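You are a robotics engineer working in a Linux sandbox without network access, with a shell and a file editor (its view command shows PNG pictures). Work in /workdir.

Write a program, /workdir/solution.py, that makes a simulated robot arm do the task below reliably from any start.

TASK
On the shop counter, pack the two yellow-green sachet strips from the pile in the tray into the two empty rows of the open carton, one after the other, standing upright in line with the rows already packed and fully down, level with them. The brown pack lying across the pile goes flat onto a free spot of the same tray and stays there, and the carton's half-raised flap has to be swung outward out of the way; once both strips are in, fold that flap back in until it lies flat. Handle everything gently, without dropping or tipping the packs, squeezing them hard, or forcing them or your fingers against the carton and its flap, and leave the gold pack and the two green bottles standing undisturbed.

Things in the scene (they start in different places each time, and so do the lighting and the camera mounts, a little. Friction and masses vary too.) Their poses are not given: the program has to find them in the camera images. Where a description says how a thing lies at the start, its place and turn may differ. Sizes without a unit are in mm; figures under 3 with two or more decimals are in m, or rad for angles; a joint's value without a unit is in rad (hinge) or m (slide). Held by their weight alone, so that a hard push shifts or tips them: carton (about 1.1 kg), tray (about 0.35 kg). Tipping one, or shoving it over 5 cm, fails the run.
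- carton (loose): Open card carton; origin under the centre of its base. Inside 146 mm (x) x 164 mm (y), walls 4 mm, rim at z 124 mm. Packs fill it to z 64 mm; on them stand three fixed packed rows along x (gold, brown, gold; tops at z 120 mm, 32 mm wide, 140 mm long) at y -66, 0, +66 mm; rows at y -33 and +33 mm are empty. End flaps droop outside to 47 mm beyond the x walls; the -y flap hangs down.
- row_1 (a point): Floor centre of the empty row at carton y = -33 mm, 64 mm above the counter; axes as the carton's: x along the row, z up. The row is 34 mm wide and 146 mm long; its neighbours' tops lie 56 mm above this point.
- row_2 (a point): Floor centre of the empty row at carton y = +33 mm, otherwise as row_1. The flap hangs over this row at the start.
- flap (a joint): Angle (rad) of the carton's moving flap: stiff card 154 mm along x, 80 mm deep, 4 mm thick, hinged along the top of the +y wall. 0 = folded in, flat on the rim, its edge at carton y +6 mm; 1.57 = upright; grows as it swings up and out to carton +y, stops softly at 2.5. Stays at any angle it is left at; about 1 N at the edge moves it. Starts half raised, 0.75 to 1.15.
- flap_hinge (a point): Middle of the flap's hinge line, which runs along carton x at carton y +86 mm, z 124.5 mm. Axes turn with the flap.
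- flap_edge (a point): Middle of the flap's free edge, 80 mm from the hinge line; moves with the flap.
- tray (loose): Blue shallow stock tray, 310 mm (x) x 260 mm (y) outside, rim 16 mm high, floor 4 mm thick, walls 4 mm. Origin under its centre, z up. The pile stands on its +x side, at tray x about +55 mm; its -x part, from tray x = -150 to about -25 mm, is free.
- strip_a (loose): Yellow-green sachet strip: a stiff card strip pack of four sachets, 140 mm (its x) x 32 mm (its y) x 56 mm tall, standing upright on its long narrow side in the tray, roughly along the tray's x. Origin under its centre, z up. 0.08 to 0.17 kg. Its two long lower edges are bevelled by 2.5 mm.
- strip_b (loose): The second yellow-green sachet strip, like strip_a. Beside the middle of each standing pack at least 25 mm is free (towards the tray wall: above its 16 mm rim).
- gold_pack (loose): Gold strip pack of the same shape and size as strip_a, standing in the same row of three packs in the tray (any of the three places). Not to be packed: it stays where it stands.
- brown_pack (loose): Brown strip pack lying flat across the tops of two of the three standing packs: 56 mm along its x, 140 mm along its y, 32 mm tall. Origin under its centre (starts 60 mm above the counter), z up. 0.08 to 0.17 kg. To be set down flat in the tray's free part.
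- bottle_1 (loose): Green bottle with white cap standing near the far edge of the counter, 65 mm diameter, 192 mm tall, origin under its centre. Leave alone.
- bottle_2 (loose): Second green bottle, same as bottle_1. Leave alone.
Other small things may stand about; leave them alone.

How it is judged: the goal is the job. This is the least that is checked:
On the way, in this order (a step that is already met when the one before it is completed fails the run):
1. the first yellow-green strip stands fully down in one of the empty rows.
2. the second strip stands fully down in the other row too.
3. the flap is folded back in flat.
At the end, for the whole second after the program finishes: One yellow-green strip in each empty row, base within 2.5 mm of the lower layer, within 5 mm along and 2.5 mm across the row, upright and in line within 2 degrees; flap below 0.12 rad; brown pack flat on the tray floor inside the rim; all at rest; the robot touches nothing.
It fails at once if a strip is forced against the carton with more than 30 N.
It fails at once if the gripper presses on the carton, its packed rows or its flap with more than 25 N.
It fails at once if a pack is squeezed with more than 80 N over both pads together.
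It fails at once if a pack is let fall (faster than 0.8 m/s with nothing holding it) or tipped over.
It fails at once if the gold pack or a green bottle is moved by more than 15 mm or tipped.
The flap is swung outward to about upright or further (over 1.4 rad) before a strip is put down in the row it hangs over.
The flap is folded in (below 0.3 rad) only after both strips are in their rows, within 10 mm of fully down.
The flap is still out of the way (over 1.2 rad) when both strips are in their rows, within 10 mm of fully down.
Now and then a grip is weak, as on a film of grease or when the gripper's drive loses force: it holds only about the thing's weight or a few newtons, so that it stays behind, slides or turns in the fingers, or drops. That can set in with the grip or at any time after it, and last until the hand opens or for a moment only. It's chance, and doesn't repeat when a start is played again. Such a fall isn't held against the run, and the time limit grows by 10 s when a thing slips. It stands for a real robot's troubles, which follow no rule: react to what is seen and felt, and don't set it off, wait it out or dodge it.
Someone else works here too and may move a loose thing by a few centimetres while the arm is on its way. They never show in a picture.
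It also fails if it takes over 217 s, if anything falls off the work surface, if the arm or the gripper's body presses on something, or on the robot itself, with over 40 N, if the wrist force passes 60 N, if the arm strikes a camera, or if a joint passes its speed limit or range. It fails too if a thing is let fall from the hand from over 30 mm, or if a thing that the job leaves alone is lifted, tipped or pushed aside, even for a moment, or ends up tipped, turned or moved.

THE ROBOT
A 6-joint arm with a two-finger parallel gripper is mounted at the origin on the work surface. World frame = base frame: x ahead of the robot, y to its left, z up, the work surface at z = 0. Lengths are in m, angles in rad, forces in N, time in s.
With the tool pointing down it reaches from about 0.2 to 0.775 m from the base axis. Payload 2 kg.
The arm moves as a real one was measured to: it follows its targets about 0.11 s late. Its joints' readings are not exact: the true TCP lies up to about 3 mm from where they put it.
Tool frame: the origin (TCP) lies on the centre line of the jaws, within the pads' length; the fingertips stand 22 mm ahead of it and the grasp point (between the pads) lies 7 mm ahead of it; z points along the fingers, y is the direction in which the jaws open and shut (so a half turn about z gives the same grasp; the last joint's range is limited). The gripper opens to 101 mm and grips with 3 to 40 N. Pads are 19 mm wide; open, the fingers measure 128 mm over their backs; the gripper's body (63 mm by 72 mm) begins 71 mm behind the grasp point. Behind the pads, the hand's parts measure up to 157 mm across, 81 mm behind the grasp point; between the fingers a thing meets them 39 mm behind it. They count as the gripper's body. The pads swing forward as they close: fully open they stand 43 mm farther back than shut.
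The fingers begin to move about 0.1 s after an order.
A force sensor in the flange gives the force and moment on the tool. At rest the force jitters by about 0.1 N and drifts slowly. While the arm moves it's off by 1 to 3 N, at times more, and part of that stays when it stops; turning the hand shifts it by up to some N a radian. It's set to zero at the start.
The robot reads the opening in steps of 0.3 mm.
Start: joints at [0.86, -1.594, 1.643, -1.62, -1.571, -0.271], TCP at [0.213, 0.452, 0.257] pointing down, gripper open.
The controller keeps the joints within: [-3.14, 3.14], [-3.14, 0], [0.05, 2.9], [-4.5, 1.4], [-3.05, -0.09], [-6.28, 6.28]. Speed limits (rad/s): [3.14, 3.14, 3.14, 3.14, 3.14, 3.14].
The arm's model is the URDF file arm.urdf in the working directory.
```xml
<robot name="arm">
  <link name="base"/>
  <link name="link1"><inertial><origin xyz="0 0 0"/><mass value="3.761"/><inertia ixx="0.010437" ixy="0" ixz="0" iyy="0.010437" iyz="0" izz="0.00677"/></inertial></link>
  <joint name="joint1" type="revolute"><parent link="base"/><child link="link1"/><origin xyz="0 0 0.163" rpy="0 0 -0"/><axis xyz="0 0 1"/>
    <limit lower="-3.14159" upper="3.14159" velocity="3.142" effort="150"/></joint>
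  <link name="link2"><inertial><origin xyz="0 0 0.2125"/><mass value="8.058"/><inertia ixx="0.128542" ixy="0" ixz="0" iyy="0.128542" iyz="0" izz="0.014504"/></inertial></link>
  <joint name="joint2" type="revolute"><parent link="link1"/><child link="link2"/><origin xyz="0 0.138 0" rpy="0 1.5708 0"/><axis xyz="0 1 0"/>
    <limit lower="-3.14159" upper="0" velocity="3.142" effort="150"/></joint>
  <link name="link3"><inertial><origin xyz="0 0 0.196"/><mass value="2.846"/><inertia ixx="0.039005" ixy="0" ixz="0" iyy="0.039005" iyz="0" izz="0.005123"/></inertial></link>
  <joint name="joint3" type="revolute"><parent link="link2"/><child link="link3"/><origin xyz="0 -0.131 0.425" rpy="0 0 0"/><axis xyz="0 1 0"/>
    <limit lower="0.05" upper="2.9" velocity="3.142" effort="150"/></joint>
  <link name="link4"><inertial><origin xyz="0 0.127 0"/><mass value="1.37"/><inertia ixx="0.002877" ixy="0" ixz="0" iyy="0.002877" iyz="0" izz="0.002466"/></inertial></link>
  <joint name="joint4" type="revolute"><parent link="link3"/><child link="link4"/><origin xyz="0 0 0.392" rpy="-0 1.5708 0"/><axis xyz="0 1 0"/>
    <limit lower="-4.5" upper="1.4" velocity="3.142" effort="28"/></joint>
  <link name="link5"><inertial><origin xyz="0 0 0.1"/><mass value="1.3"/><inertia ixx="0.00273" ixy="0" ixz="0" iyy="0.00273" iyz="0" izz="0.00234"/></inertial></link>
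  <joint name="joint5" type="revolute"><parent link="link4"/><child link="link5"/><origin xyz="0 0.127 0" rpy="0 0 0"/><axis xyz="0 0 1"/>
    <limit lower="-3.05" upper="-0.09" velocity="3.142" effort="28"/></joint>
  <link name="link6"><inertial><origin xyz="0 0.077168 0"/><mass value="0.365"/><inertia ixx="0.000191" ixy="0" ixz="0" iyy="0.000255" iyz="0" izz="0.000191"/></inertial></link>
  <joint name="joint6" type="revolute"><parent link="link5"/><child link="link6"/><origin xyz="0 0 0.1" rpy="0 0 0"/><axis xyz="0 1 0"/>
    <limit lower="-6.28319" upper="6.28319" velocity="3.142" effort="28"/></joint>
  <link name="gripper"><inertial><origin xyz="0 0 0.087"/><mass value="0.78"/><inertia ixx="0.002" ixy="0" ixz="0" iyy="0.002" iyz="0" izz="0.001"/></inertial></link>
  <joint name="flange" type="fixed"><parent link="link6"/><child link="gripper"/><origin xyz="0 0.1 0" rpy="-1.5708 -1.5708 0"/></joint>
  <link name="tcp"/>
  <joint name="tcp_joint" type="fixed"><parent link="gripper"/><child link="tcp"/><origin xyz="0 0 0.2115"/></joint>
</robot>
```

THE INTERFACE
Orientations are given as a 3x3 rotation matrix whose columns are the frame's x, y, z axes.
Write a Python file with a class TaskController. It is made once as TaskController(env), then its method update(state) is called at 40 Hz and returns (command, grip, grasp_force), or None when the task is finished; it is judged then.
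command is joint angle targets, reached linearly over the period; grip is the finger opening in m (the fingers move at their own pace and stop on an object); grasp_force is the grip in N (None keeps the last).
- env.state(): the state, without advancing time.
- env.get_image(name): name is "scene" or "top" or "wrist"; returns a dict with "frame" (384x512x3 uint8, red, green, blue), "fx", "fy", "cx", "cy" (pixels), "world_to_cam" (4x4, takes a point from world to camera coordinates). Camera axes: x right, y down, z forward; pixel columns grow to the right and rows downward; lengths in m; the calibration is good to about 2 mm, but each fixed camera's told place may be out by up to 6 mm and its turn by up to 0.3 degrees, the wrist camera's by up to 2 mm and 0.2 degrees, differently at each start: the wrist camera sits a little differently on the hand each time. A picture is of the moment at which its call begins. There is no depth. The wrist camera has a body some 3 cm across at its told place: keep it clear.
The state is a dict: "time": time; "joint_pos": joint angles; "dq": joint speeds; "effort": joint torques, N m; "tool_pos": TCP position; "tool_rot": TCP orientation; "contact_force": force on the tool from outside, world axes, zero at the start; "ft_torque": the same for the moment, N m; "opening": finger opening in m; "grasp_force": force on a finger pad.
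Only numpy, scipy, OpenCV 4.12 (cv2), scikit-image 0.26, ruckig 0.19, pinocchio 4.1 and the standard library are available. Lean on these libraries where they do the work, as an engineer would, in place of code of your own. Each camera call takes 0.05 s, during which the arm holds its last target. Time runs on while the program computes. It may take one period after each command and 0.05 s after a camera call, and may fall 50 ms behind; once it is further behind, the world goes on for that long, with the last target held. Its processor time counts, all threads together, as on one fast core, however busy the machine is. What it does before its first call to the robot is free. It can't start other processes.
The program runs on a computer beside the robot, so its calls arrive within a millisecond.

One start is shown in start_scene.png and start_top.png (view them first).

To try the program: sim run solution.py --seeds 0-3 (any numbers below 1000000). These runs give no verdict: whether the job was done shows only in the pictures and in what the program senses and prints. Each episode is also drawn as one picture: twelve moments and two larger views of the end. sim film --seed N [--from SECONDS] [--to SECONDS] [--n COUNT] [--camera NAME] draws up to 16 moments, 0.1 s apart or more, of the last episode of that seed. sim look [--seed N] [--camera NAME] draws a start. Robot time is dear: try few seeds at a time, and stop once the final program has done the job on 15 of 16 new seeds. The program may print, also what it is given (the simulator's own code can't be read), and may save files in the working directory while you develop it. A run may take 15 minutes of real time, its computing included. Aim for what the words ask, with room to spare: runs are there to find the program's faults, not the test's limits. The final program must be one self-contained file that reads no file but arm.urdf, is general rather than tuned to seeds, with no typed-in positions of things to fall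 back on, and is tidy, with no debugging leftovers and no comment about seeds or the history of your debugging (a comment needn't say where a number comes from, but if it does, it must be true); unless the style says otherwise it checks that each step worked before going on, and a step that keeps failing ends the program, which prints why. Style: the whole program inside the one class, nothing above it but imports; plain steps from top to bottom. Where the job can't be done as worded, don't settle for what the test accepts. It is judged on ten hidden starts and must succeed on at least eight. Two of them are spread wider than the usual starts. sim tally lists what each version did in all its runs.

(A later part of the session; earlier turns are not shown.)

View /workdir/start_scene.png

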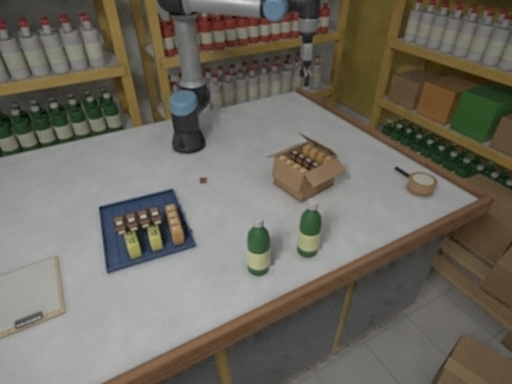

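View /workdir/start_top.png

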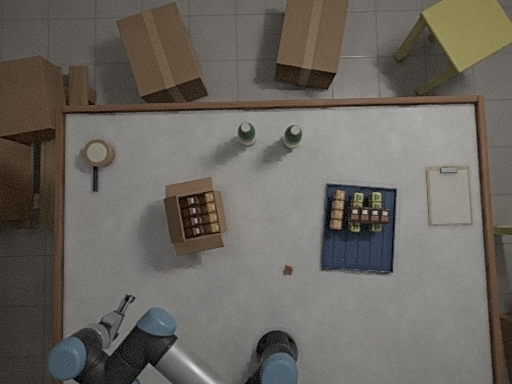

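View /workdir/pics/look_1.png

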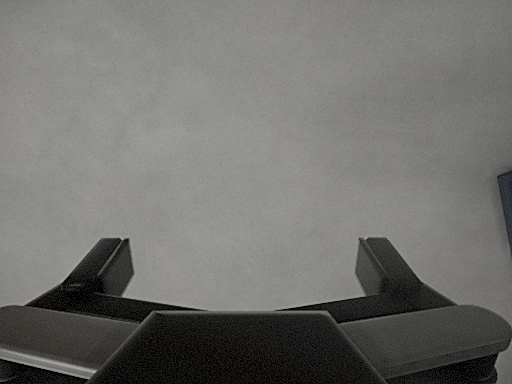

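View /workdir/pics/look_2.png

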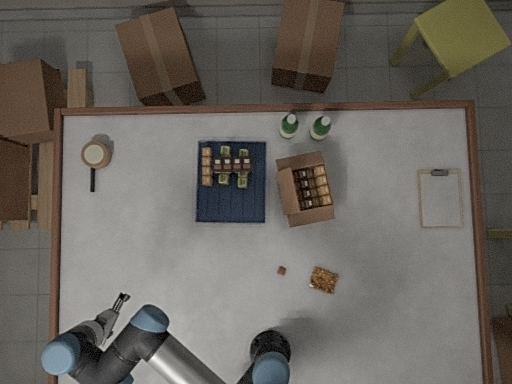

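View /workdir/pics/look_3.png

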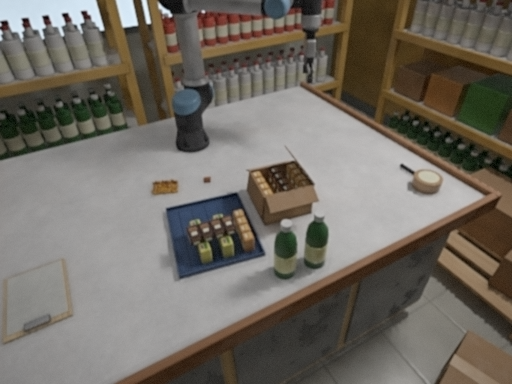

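```bash
cd /workdir; mkdir -p dev data; cat > dev/snap.py <<'E'
import numpy as np, pickle, time, os
class TaskController:
    def __init__(s, env):
        s.env=env
        d={n:env.get_image(n) for n in ('top','scene','wrist')}
        d['state']=env.state()
        n=len([f for f in os.listdir('/workdir/data') if f.startswith('snap')])
        pickle.dump(d,open(f'/workdir/data/snap_{time.time():.3f}.pkl','wb'))
        np.set_printoptions(precision=4,suppress=True)
        for k in ('top','scene','wrist'):
            print(k,{a:b for a,b in d[k].items() if a!='frame'})
        st=d['state'];print(st)
        T=np.eye(4);T[:3,:3]=st['tool_rot'];T[:3,3]=st['tool_pos']
        print(np.linalg.inv(T)@np.linalg.inv(d['wrist']['world_to_cam']))
    def update(s,st): return None
E
time sim run dev/snap.py --seeds 0-1; ls data pics
for i in 3 4 5 6 7 8 9 10 11 12 13 14; do sim look --seed $i --camera top; done
```

```text
seed 0: ran (1.45 s)
  peaks (forces smoothed over 0.04 s; joint_speed as a share of its limit): {'wrist_N': 0.02, 'joint_speed': 0.0}
  printed:
    top {'fx': 375.7813896963915, 'fy': 375.7813896963915, 'cx': 261.7716461702085, 'cy': 184.59107925179592, 'world_to_cam': array([[-0.0074, -1.    ,  0.0017,  0.0159],
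           [-0.9975,  0.0072, -0.0708,  0.6122],
           [ 0.0708, -0.0022, -0.9975,  1.3676],
           [ 0.    ,  0.    ,  0.    ,  1.    ]])}
    scene {'fx': 348.31578689962384, 'fy': 348.31578689962384, 'cx': 258.2289643669959, 'cy': 195.02513289406934, 'world_to_cam': array([[ 0.4886,  0.8725,  0.0038, -0.3127],
           [ 0.5557, -0.3079, -0.7723, -0.2201],
           [-0.6726,  0.3795, -0.6353,  1.5612],
           [ 0.    ,  0.    ,  0.    ,  1.    ]])}
    wrist {'fx': 332.1438386641475, 'fy': 332.1438386641475, 'cx': 251.9183570868921, 'cy': 191.1648401659484, 'world_to_cam': array([[ 0.9052, -0.4251,  0.0001, -0.0023],
           [-0.397 , -0.8453,  0.3575,  0.3969],
           [-0.1518, -0.3236, -0.9339,  0.5897],
           [ 0.    ,  0.    ,  0.    ,  1.    ]])}
    {'time': 0.15, 'joint_pos': array([ 0.8597, -1.5939,  1.6434, -1.6203, -1.5708, -0.2713]), 'dq': array([ 0.0001,  0.0015, -0.0042, -0.0008, -0.0004, -0.0017]), 'effort': array([  0.0214, -21.636 , -22.4873,  -2.4243,  -0.0248,   0.0211]), 'tool_pos': array([0.2129, 0.4524, 0.257 ]), 'tool_rot': array([[ 0.4258,  0.9048,  0.    ],
           [ 0.9048, -0.4258,  0.    ],
           [ 0.    ,  0.    , -1.    ]]), 'contact_force': array([-0.0115,  0.0833, -0.0641]), 'ft_torque': array([-0.0088,  0.0037,  0.0179]), 'grasp_force': 0.0, 'opening': 0.100776}
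    [[ 0.0008 -0.9339 -0.3575  0.0815]
     [ 1.      0.0007  0.0004  0.0018]
     [-0.0001 -0.3575  0.9339 -0.1519]
     [ 0.      0.      0.      1.    ]]
seed 1: ran (1.45 s)
  peaks (forces smoothed over 0.04 s; joint_speed as a share of its limit): {'wrist_N': 0.02, 'joint_speed': 0.0}
  printed:
    top {'fx': 375.7813896963915, 'fy': 375.7813896963915, 'cx': 261.7716461702085, 'cy': 184.59107925179592, 'world_to_cam': array([[-0.0201, -0.9998, -0.0028,  0.0391],
           [-0.9966,  0.0203, -0.0795,  0.6078],
           [ 0.0796,  0.0012, -0.9968,  1.3845],
           [ 0.    ,  0.    ,  0.    ,  1.    ]])}
    scene {'fx': 348.31578689962384, 'fy': 348.31578689962384, 'cx': 258.2289643669959, 'cy': 195.02513289406934, 'world_to_cam': array([[ 0.511 ,  0.8595,  0.0082, -0.3338],
           [ 0.5275, -0.306 , -0.7925, -0.2038],
           [-0.6787,  0.4093, -0.6098,  1.547 ],
           [ 0.    ,  0.    ,  0.    ,  1.    ]])}
    wrist {'fx': 332.1438386641475, 'fy': 332.1438386641475, 'cx': 251.9183570868921, 'cy': 191.1648401659484, 'world_to_cam': array([[ 0.9052, -0.4251,  0.0001, -0.0023],
           [-0.397 , -0.8453,  0.3575,  0.3969],
           [-0.1518, -0.3236, -0.9339,  0.5897],
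           [ 0.    ,  0.    ,  0.    ,  1.    ]])}
    {'time': 0.15, 'joint_pos': array([ 0.8597, -1.5939,  1.6434, -1.6203, -1.5708, -0.2713]), 'dq': array([ 0.0002, -0.002 , -0.0027,  0.0007,  0.0004,  0.0032]), 'effort': array([ -0.0318, -21.5375, -22.5136,  -2.3828,   0.023 ,   0.0128]), 'tool_pos': array([0.2129, 0.4524, 0.257 ]), 'tool_rot': array([[ 0.4258,  0.9048,  0.    ],
           [ 0.9048, -0.4258,  0.    ],
           [ 0.    ,  0.    , -1.    ]]), 'contact_force': array([ 0.0809, -0.0099,  0.0014]), 'ft_torque': array([ 0.0152, -0.0008,  0.0004]), 'grasp_force': 0.0, 'opening': 0.100776}
    [[ 0.0008 -0.9339 -0.3575  0.0815]
     [ 1.      0.0007  0.0004  0.0018]
     [-0.0001 -0.3575  0.9339 -0.1519]
     [ 0.      0.      0.      1.    ]]
2 run
data:
snap_1799221878.629.pkl
snap_1799221880.479.pkl

pics:
look_1.png
look_2.png
look_3.png
picture: /workdir/pics/look_4.png
picture: /workdir/pics/look_5.png
picture: /workdir/pics/look_6.png
picture: /workdir/pics/look_7.png
picture: /workdir/pics/look_8.png
picture: /workdir/pics/look_9.png
picture: /workdir/pics/look_10.png
picture: /workdir/pics/look_11.png
picture: /workdir/pics/look_12.png
picture: /workdir/pics/look_13.png
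picture: /workdir/pics/look_14.png
picture: /workdir/pics/look_15.png

real	0m10.247s
user	0m0.031s
sys	0m0.015s
```

```bash
cd /workdir; python -c "
import cv2,numpy as np
ims=[cv2.resize(cv2.imread(f'pics/look_{i}.png')[90:340,90:450],None,fx=1.4,fy=1.4,interpolation=cv2.INTER_CUBIC) for i in range(4,16)]
cv2.imwrite('pics/m.png',np.vstack([np.hstack(ims[i:i+3]) for i in range(0,12,3)]))"
```

View /workdir/pics/m.png

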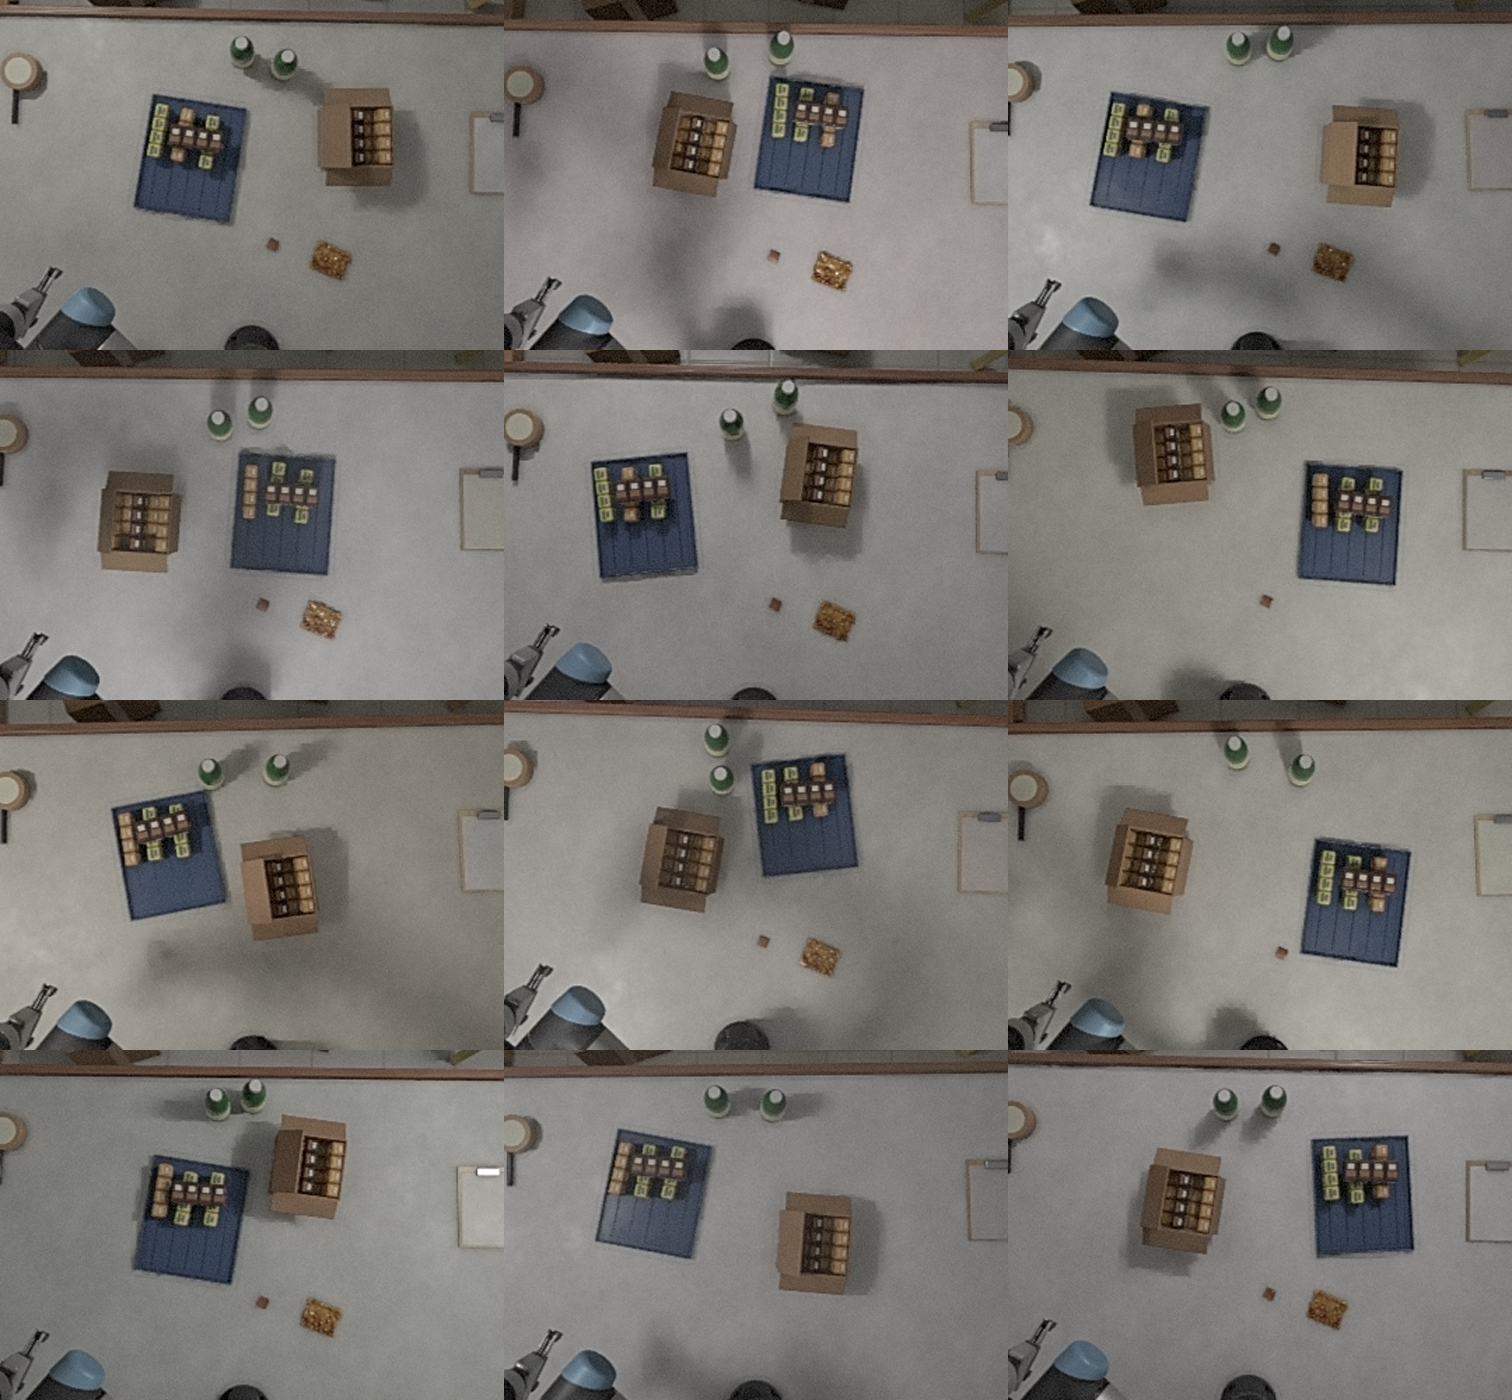

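```bash
cd /workdir; cat > dev/base.py <<'E'
import numpy as np, pickle, time, os, cv2
import pinocchio as pin, ruckig
class TaskController:
    DT=0.025
    def __init__(s, env):
        s.model=pin.buildModelFromUrdf('arm.urdf'); s.data=s.model.createData(); s.tcp=s.model.getFrameId('tcp')
        s.env=env; s.state=env.state(); s.q=np.array(s.state['joint_pos']); s.grip=0.1; s.force=15
        s.pos=np.array(s.state['tool_pos']); R=s.state['tool_rot']; s.yaw=np.arctan2(R[1,0],R[0,0])
        s.log=[]; s.steps=s.job()
    def update(s,st):
        s.state=st
        try: next(s.steps)
        except StopIteration:
            pickle.dump(s.log,open(f'/workdir/data/cap_{time.time():.0f}.pkl','wb')); return None
        return s.q,s.grip,s.force
    def ik(s,p,yaw):
        c,n=np.cos(yaw),np.sin(yaw); G=pin.SE3(np.array([[c,n,0],[n,-c,0],[0,0,-1.]]),np.array(p)); q=s.q.copy()
        for _ in range(20):
            pin.framesForwardKinematics(s.model,s.data,q); e=pin.log6(s.data.oMf[s.tcp].actInv(G)).vector
            if np.abs(e).max()<1e-6: break
            q+=np.linalg.solve(pin.computeFrameJacobian(s.model,s.data,q,s.tcp),e)
        return q
    def move(s,p,yaw,v=.3):
        p0,y0=s.pos.copy(),s.yaw; p=np.array(p); L=max(np.linalg.norm(p-p0),abs(yaw-y0)*.18,1e-6)
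        i=ruckig.InputParameter(1); i.current_position=[0];i.target_position=[L];i.max_velocity=[v];i.max_acceleration=[.7];i.max_jerk=[5]
        T=ruckig.Trajectory(1); ruckig.Ruckig(1).calculate(i,T)
        for t in np.arange(s.DT,T.duration+s.DT,s.DT):
            u=T.at_time(min(t,T.duration))[0][0]/L; s.pos=p0+u*(p-p0); s.yaw=y0+u*(yaw-y0); s.q=s.ik(s.pos,s.yaw); yield
    def wait(s,t):
        for _ in range(int(t/s.DT)): yield
    def snap(s,tag,cam='wrist'):
        im=s.env.get_image(cam); im['state']=s.env.state(); im['tag']=tag; s.log.append(im); return im
    def back(s,im,uv,z):
        T=np.linalg.inv(im['world_to_cam']); uv=np.asarray(uv,float).reshape(-1,2)
        d=np.c_[(uv[:,0]-im['cx'])/im['fx'],(uv[:,1]-im['cy'])/im['fy'],np.ones(len(uv))]@T[:3,:3].T
        return T[:3,3]+d*((z-T[2,3])/d[:,2])[:,None]
    def job(s):
        im=s.snap('top','top'); s.snap('scene','scene')
        h=cv2.cvtColor(cv2.GaussianBlur(im['frame'],(5,5),0),cv2.COLOR_RGB2HSV)
        v,u=np.mgrid[:384,:512]; P=s.back(im,np.c_[u.ravel(),v.ravel()],0).reshape(384,512,3)
        ok=(P[...,0]>.3)&(P[...,0]<.87)&(abs(P[...,1])<.5)
        def big(m,z):
            m=cv2.morphologyEx((m&ok).astype(np.uint8),cv2.MORPH_CLOSE,np.ones((5,5)))
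            c=max(cv2.findContours(m,cv2.RETR_EXTERNAL,cv2.CHAIN_APPROX_NONE)[0],key=cv2.contourArea)
            r=cv2.minAreaRect(s.back(im,c,z)[:,:2].astype(np.float32)); return np.array(r[0]),np.radians((r[2]+45)%90-45)
        tr,ty=big((h[...,0]>95)&(h[...,0]<125)&(h[...,1]>70),.01)
        ca,cy=big((h[...,0]>5)&(h[...,0]<25)&(h[...,1]>70)&(np.linalg.norm(P[...,:2]-tr,axis=2)>.16),.11)
        print(tr,ty,ca,cy)
        pile=tr+.055*np.array([np.cos(ty),np.sin(ty)])
        for tag,p,y in [('carton',[*ca,.26],cy),('carton',[*ca,.26],cy+np.pi/2),('carton',[*ca,.26],cy+np.pi),('tray',[*tr,.26],ty+np.pi),('pile',[*pile,.17],ty+np.pi),('pile',[*pile,.17],ty+np.pi/2),('pile',[*pile,.17],ty)]:
            if tag=='pile': yield from s.move([*p[:2],s.pos[2]],s.yaw)
            yield from s.move(p,y); yield from s.wait(.4); s.snap(tag)
        for g in (.06,.032,0):
            s.grip=g; yield from s.wait(1.0); s.snap('g'); print(s.state['opening'],s.state['contact_force'])
E
sim run dev/base.py --seeds 0-2; cat > dev/mont.py <<'E'
import cv2,numpy as np
def mont(ims,path,n=3,f=1):
    ims=[cv2.resize(i,None,fx=f,fy=f,interpolation=cv2.INTER_CUBIC) for i in ims]
    while len(ims)%n: ims.append(ims[0]*0)
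    cv2.imwrite(path,np.vstack([np.hstack(ims[i:i+n]) for i in range(0,len(ims),n)])[...,::-1])
E
python -c "
import sys;sys.path.insert(0,'dev')
from mont import *;import pickle,glob
for k,f in enumerate(sorted(glob.glob('data/cap*'))):
    L=pickle.load(open(f,'rb')); mont([i['frame'] for i in L],f'pics/m{k}.png')"
```

```text
seed 0: ran (19.62 s, 0.3 s of it while the program computed)
  peaks (forces smoothed over 0.04 s; joint_speed as a share of its limit): {'wrist_N': 0.81, 'joint_speed': 0.53}
  printed:
    [ 0.53136665 -0.15592039] 0.09030016926596661 [0.5545249  0.27030727] -0.1960378178437683
    0.059904 [ 3.92860854 -3.29880648  0.21347115]
    0.032136 [ 3.98413153 -3.41161831  0.1693953 ]
    -0.0 [ 3.84248752 -3.25479937  0.00708889]
seed 1: ran (19.8 s)
  peaks (forces smoothed over 0.04 s; joint_speed as a share of its limit): {'wrist_N': 0.8, 'joint_speed': 0.53}
  printed:
    [0.6246025  0.14380664] -0.037366680096847286 [ 0.58507276 -0.12391175] 0.17649808841255923
    0.059904 [-4.02397021 -0.21283539  0.24699835]
    0.032136 [-4.05116193 -0.17126472  0.44441372]
    -0.0 [-4.22459626e+00 -1.96151894e-03  3.48465230e-01]
seed 2: ran (19.54 s, 0.47 s of it while the program computed)
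  peaks (forces smoothed over 0.04 s; joint_speed as a share of its limit): {'wrist_N': 0.81, 'joint_speed': 0.53}
  printed:
    [ 0.5671773  -0.14261168] -0.1804065269836027 [0.5656473  0.11329217] -0.16791536936474957
    0.059904 [-1.30051332 -0.67822667  0.21759872]
    0.032136 [-1.09369343 -0.60968198  0.16869647]
    -0.0 [-1.12063574 -0.79825516  0.12088663]
seed 0 drawn, picture: /workdir/pics/film_5_0.png
seed 1 drawn, picture: /workdir/pics/film_5_1.png
seed 2 drawn, picture: /workdir/pics/film_5_2.png
3 run
```

View /workdir/pics/m0.png

View /workdir/pics/m1.png

View /workdir/pics/film_5_2.png

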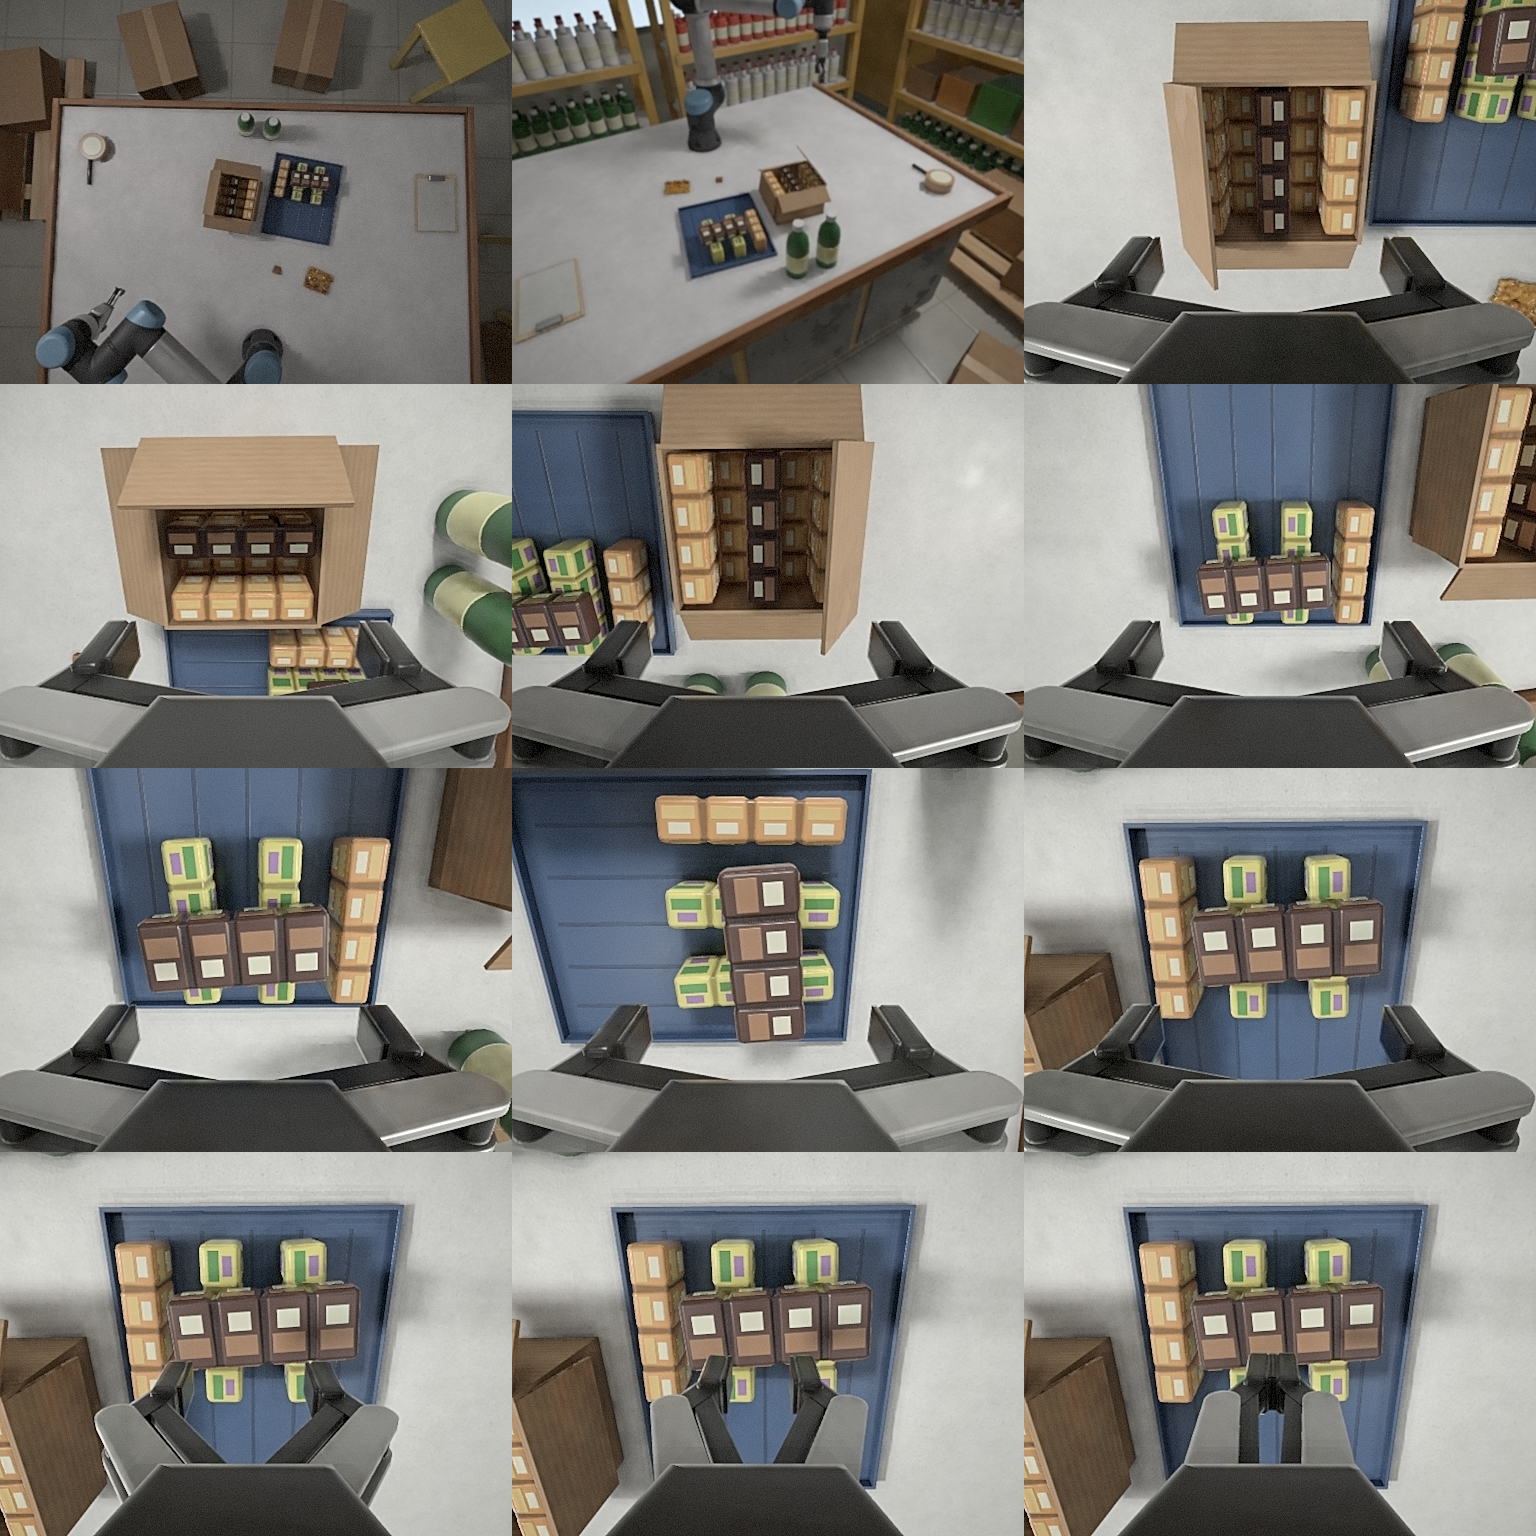

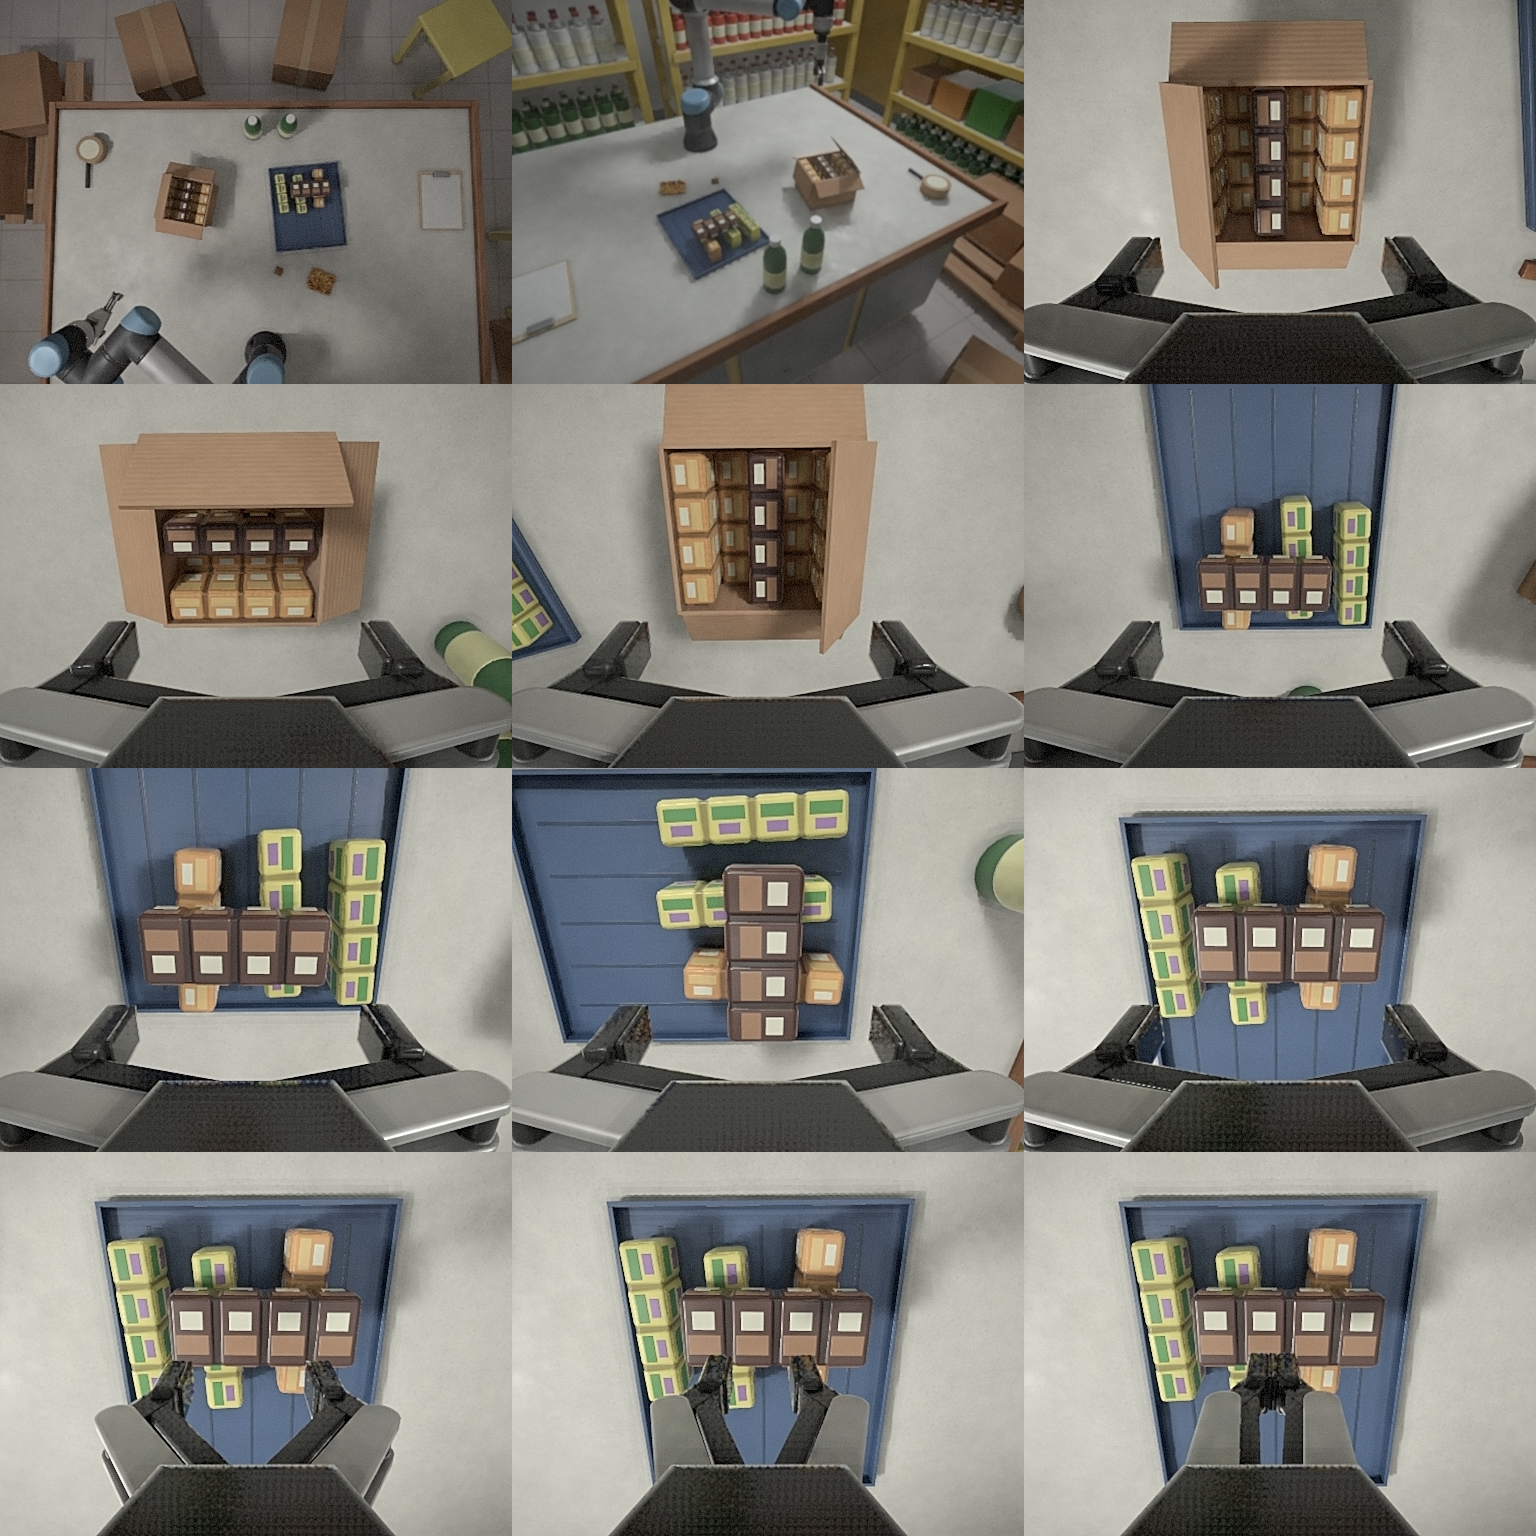

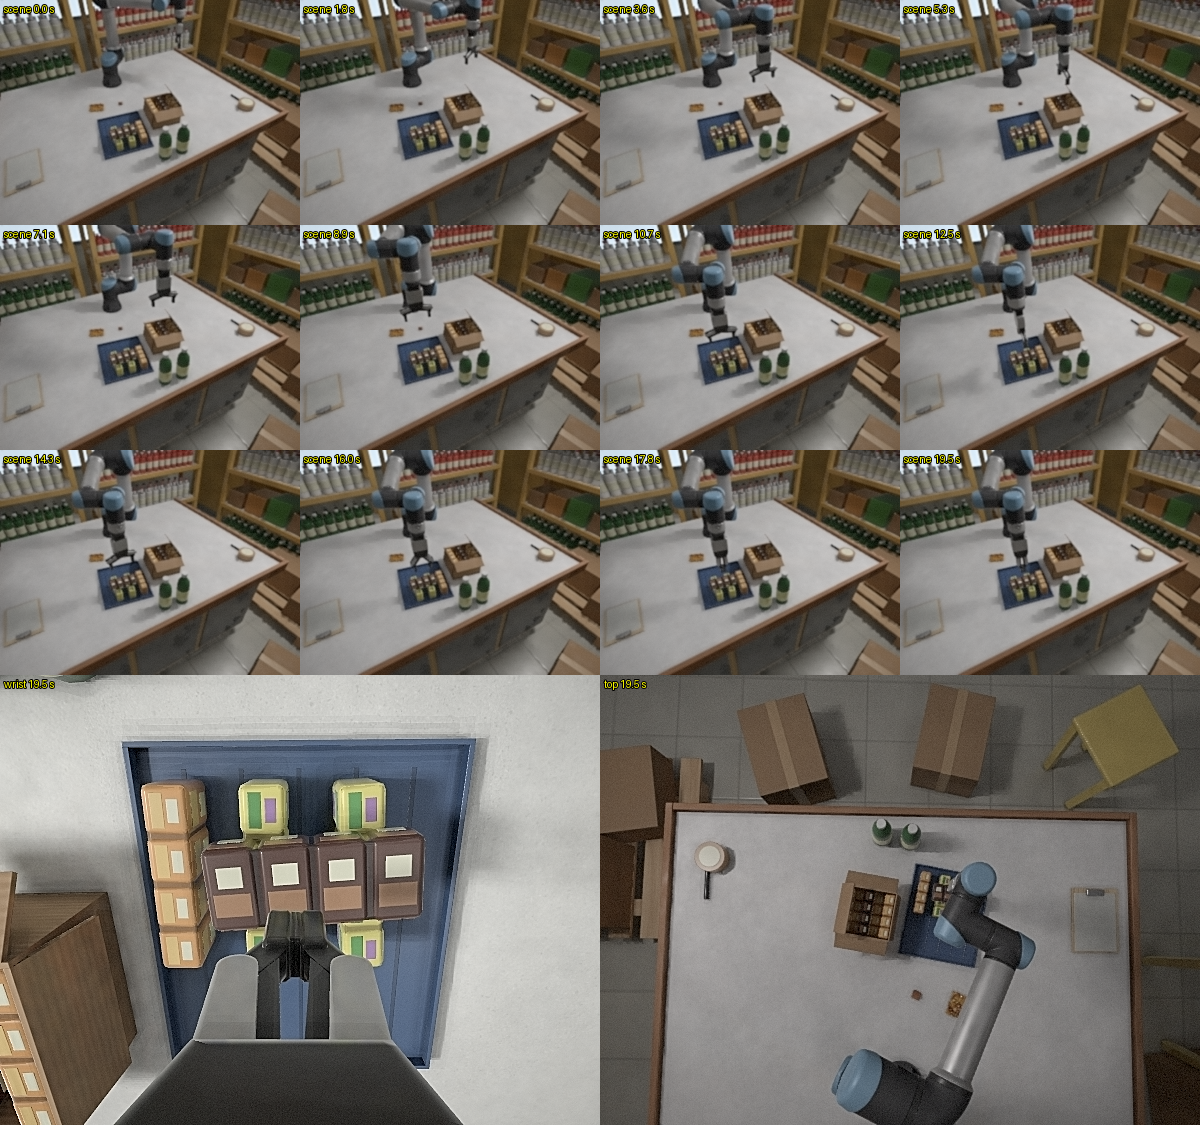

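```bash
cd /workdir; cat >> dev/mont.py <<'E'
import pickle,glob
def load(p): return pickle.load(open(p,'rb'))
def proj(im,P):
    T=im['world_to_cam']; C=np.asarray(P)@T[:3,:3].T+T[:3,3]
    return np.stack([im['fx']*C[...,0]/C[...,2]+im['cx'],im['fy']*C[...,1]/C[...,2]+im['cy']],-1)
def ortho(im,c,yaw,z,hx,hy,res):
    a,b=np.meshgrid(np.arange(hx,-hx,-res),np.arange(hy,-hy,-res),indexing='ij')
    P=np.stack([c[0]+a*np.cos(yaw)-b*np.sin(yaw),c[1]+a*np.sin(yaw)+b*np.cos(yaw),a*0+z],-1)
    uv=proj(im,P).astype(np.float32)
    return cv2.remap(im['frame'],uv[...,0],uv[...,1],cv2.INTER_CUBIC)
E
python -c "
import sys;sys.path.insert(0,'dev')
from mont import *
fs=sorted(glob.glob('data/cap*'));print(fs)
L=load(fs[1])
def grid(o):
    o=o.copy()
    for k in range(0,o.shape[0],50): o[k,::4]=(255,0,0)
    for k in range(0,o.shape[1],50): o[::4,k]=(255,0,0)
    return o
c=L[2]['state']['tool_pos']
t=L[6]['state']['tool_pos']
mont([grid(ortho(L[i],c,-.196,.12,.12,.12,.0004)) for i in (2,3,4)]+[grid(ortho(L[i],t,.09,z,.12,.12,.0004)) for i,z in ((6,.06),(8,.06),(7,.092))],'pics/m.png')"
```

View /workdir/pics/m.png

```text
['data/cap_1799222037.pkl', 'data/cap_1799222038.pkl']
```

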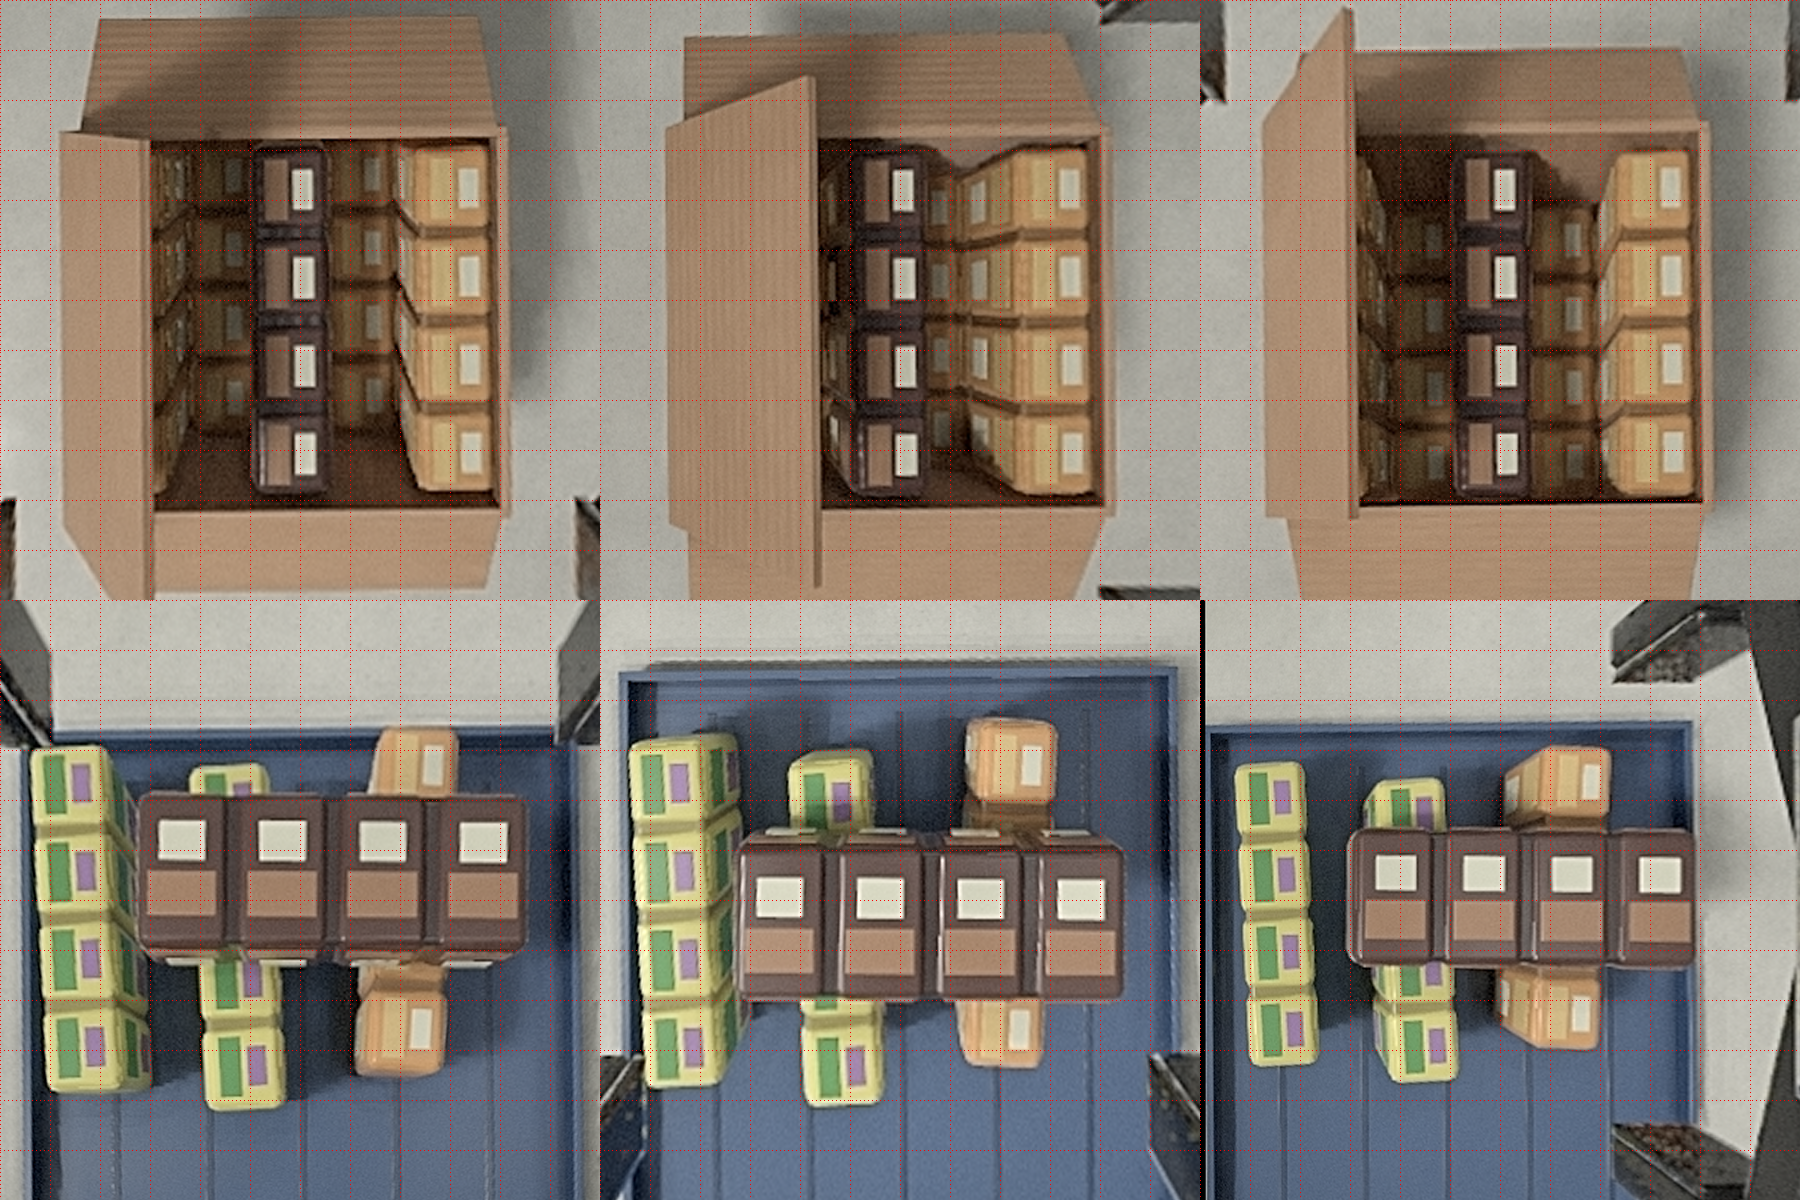

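```bash
cd /workdir; python - <<'E'
s=open('dev/base.py').read()
s=s[:s.index('    def job(s):')]+'''    def job(s):
        np.set_printoptions(precision=2,suppress=True)
        yield from s.move([.3,.42,.06],s.yaw)
        for g,z in ((0,.030),(.032,.03),(.056,.027),(.075,.02)):
            s.grip=g; o=[]
            for k in range(50):
                yield; o.append(s.state['opening']*1e3)
            print(np.array(o[::2]))
            yield from s.move([.3,.42,z],s.yaw); yield from s.wait(.4)
            f0=s.state['contact_force'].copy(); H=[]
            while s.state['contact_force'][2]-f0[2]<3 and s.pos[2]>-.01:
                s.pos[2]-=.006*s.DT; s.q=s.ik(s.pos,s.yaw); yield
                H.append([s.pos[2]*1e3,s.state['tool_pos'][2]*1e3,s.state['contact_force'][2]-f0[2]])
            for k in range(10):
                yield; H.append([s.pos[2]*1e3,s.state['tool_pos'][2]*1e3,s.state['contact_force'][2]-f0[2]])
            print(g,s.state['opening']); print(np.array(H[-16:]).T, np.abs(np.array(H[:-16])[:,2]).max())
            yield from s.move([.3,.42,.04],s.yaw)
'''
open('dev/touch.py','w').write(s)
E
sim run dev/touch.py --seeds 0
cat > dev/ba.py <<'E'
import sys;sys.path.insert(0,'dev')
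from mont import *
from scipy.optimize import least_squares
from scipy.spatial.transform import Rotation as Ro
np.set_printoptions(precision=2,suppress=True,linewidth=150)
for f in sorted(glob.glob('data/cap*'))[:2]:
    L=load(f); obs=[]
    R=L[2]['state']['tool_rot']; yaw=np.arctan2(R[1,0],R[0,0]); c=L[2]['state']['tool_pos']
    for i in (2,3,4):
        o=ortho(L[i],c,yaw,.12,.08,.1,.0004).astype(float); b=cv2.GaussianBlur(o[...,2],(0,0),1)
        pts=[]
        for (u0,v0) in [(u,v) for u in (253,419) for v in (88,177,266,355)]:
            w=b[v0-36:v0+36,u0-24:u0+24]; t=(np.percentile(w,93)+np.percentile(w,50))/2
            n,lab,st,ce=cv2.connectedComponentsWithStats((w>t).astype(np.uint8)); k=1+st[1:,4].argmax()
            u,v=ce[k]+[u0-24,v0-36]; a,bb=.08-v*.0004,.1-u*.0004
            pts.append([a,bb,st[k,2]*.0004,st[k,3]*.0004])
        pts=np.array(pts); print(pts.T*1e3)
        P=np.c_[c[0]+pts[:,0]*np.cos(yaw)-pts[:,1]*np.sin(yaw),c[1]+pts[:,0]*np.sin(yaw)+pts[:,1]*np.cos(yaw),np.full(8,.12)]
        obs.append(proj(L[i],P))
    def res(x):
        D=np.eye(4);D[:3,:3]=Ro.from_rotvec(x[3:6]).as_matrix();D[:3,3]=x[:3]
        M=np.array([[k*x[9],y,.12] for y in (0,-.066) for k in (1.5,.5,-.5,-1.5)])
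        M=Ro.from_rotvec([0,0,x[8]]).apply(M)+[x[6],x[7],0]
        return np.r_[np.concatenate([(proj({**L[i],'world_to_cam':D@L[i]['world_to_cam']},M)-o).ravel() for i,o in zip((2,3,4),obs)])/.3,x[:3]/.002,x[3:6]/.003]
    r=least_squares(res,np.r_[np.zeros(6),c[:2],yaw,.035],x_scale=.001); print(r.x*1e3, np.std(r.fun[:-6])*.3)
E
python dev/ba.py
```

```text
seed 0: ran (22.95 s)
  peaks (forces smoothed over 0.04 s; joint_speed as a share of its limit): {'wrist_N': 17.8, 'joint_speed': 0.23}
  printed:
    [100.15 100.15  98.59  95.16  90.79  85.8   79.87  73.01  65.52  57.41
      48.67  41.18  34.63  28.39  21.84  15.6    9.36   2.81   0.     0.
      -0.    -0.    -0.    -0.    -0.  ]
    0 0.0
    [[22.5  22.35 22.2  22.05 21.9  21.75 21.75 21.75 21.75 21.75 21.75 21.75
      21.75 21.75 21.75 21.75]
     [23.11 22.97 22.84 22.69 22.56 22.39 22.36 22.29 22.27 22.31 22.32 22.28
      22.32 22.29 22.31 22.3 ]
     [-0.34 -0.37 -0.31 -0.28 -0.29  5.48 10.2  12.27 13.6  13.94 14.3  14.21
      14.2  14.23 14.24 14.3 ]] 0.48471404148472386
    [-0.   -0.    2.18  8.11 14.66 20.9  27.14 31.82 32.14 32.14 32.14 32.14
     32.14 32.14 32.14 32.14 32.14 32.14 32.14 32.14 32.14 32.14 32.14 32.14
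     32.14]
    0.032 0.032136
    [[19.05 18.9  18.75 18.6  18.45 18.3  18.3  18.3  18.3  18.3  18.3  18.3
      18.3  18.3  18.3  18.3 ]
     [19.69 19.54 19.37 19.25 19.09 18.93 18.92 18.88 18.88 18.85 18.88 18.86
      18.88 18.88 18.87 18.89]
     [ 0.06  0.05  0.37  0.35  0.3   7.26 11.3  13.62 14.99 15.61 15.58 15.68
      15.93 15.75 15.72 15.7 ]] 0.5999025029081879
    [32.14 32.14 34.01 40.25 46.49 53.04 55.85 55.85 55.85 55.85 55.85 55.85
     55.85 55.85 55.85 55.85 55.85 55.85 55.85 55.85 55.85 55.85 55.85 55.85
     55.85]
    0.056 0.05616
    [[12.75 12.6  12.45 12.3  12.15 12.   12.   12.   12.   12.   12.   12.
      12.   12.   12.   12.  ]
     [13.4  13.24 13.05 12.93 12.78 12.66 12.64 12.63 12.59 12.57 12.61 12.58
      12.59 12.6  12.6  12.58]
     [-0.28 -0.24 -0.12 -0.23 -0.07  7.37 11.3  14.   15.23 15.67 16.06 16.01
      16.25 16.17 16.01 15.95]] 0.452796930688586
    [55.85 55.85 58.03 64.27 70.51 74.88 74.88 74.88 74.88 74.88 74.88 74.88
     74.88 74.88 74.88 74.88 74.88 74.88 74.88 74.88 74.88 74.88 74.88 74.88
     74.88]
    0.075 0.075192
    [[ 4.4   4.25  4.1   3.95  3.8   3.65  3.65  3.65  3.65  3.65  3.65  3.65
       3.65  3.65  3.65  3.65]
     [ 5.03  4.9   4.7   4.58  4.42  4.31  4.27  4.22  4.21  4.2   4.23  4.19
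       4.21  4.23  4.21  4.23]
     [ 0.05 -0.14 -0.17 -0.11  0.19  7.37 11.3  14.05 15.39 15.91 15.58 15.85
      16.05 15.87 16.02 15.92]] 0.48975717336227853
seed 0 drawn, picture: /workdir/pics/film_6_0.png
1 run
[[ 44.18   9.01 -26.18 -61.23  44.73   9.63 -25.58 -60.83]
 [ -3.96  -4.21  -4.78  -5.   -70.01 -70.35 -70.59 -71.14]
 [  8.     8.     8.     8.     7.6    8.     7.2    8.  ]
 [ 16.4   16.8   16.    16.4   15.6   15.6   15.6   15.6 ]]
[[ 44.29   9.2  -25.88 -61.05  45.02   9.83 -25.33 -60.4 ]
 [ -3.87  -4.2   -4.75  -5.02 -69.98 -70.39 -70.79 -71.18]
 [  8.     8.     8.     8.     8.     8.     7.6    8.  ]
 [ 16.    16.4   16.    16.4   16.    16.    15.6   15.6 ]]
[[ 44.15   9.16 -26.04 -61.09  45.03   9.95 -25.19 -60.39]
 [ -3.77  -4.17  -4.5   -4.93 -69.69 -70.03 -70.46 -71.01]
 [  8.     8.4    8.     8.4    7.6    8.     7.6    8.  ]
 [ 16.    16.4   16.4   16.    15.6   15.6   15.6   15.6 ]]
[  -0.02    0.04   -0.11   -0.26    0.38    0.15  556.53  110.4  -157.07   35.12] 0.07748759374351924
[[ 44.26   8.98 -26.33 -61.54  44.87   9.65 -25.62 -60.79]
 [ -1.01  -1.41  -1.8   -2.03 -67.25 -67.73 -67.98 -68.41]
 [  8.     8.4    8.     8.4    8.     8.4    7.6    7.6 ]
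 [ 16.4   16.8   16.4   16.8   16.    16.    15.6   15.6 ]]
[[ 43.94   8.81 -26.64 -61.82  44.58   9.43 -25.99 -61.21]
 [ -1.24  -1.67  -2.12  -2.41 -67.63 -68.05 -68.56 -68.98]
 [  8.4    8.4    8.     8.4    8.     8.4    8.     8.  ]
 [ 16.4   16.4   16.4   16.8   15.6   16.    15.6   15.6 ]]
[[ 44.2    9.06 -26.09 -61.33  45.15   9.74 -25.46 -60.68]
 [ -1.8   -2.09  -2.32  -2.65 -68.04 -68.48 -68.79 -69.21]
 [  8.     8.8    8.     8.     8.     8.     7.6    8.  ]
 [ 16.    16.8   16.    16.4   16.    16.    16.    16.  ]]
[   0.02    0.16   -1.61   -0.15   -1.13   -0.43  545.79  270.16 -185.9    35.06] 0.0723289938038062
```

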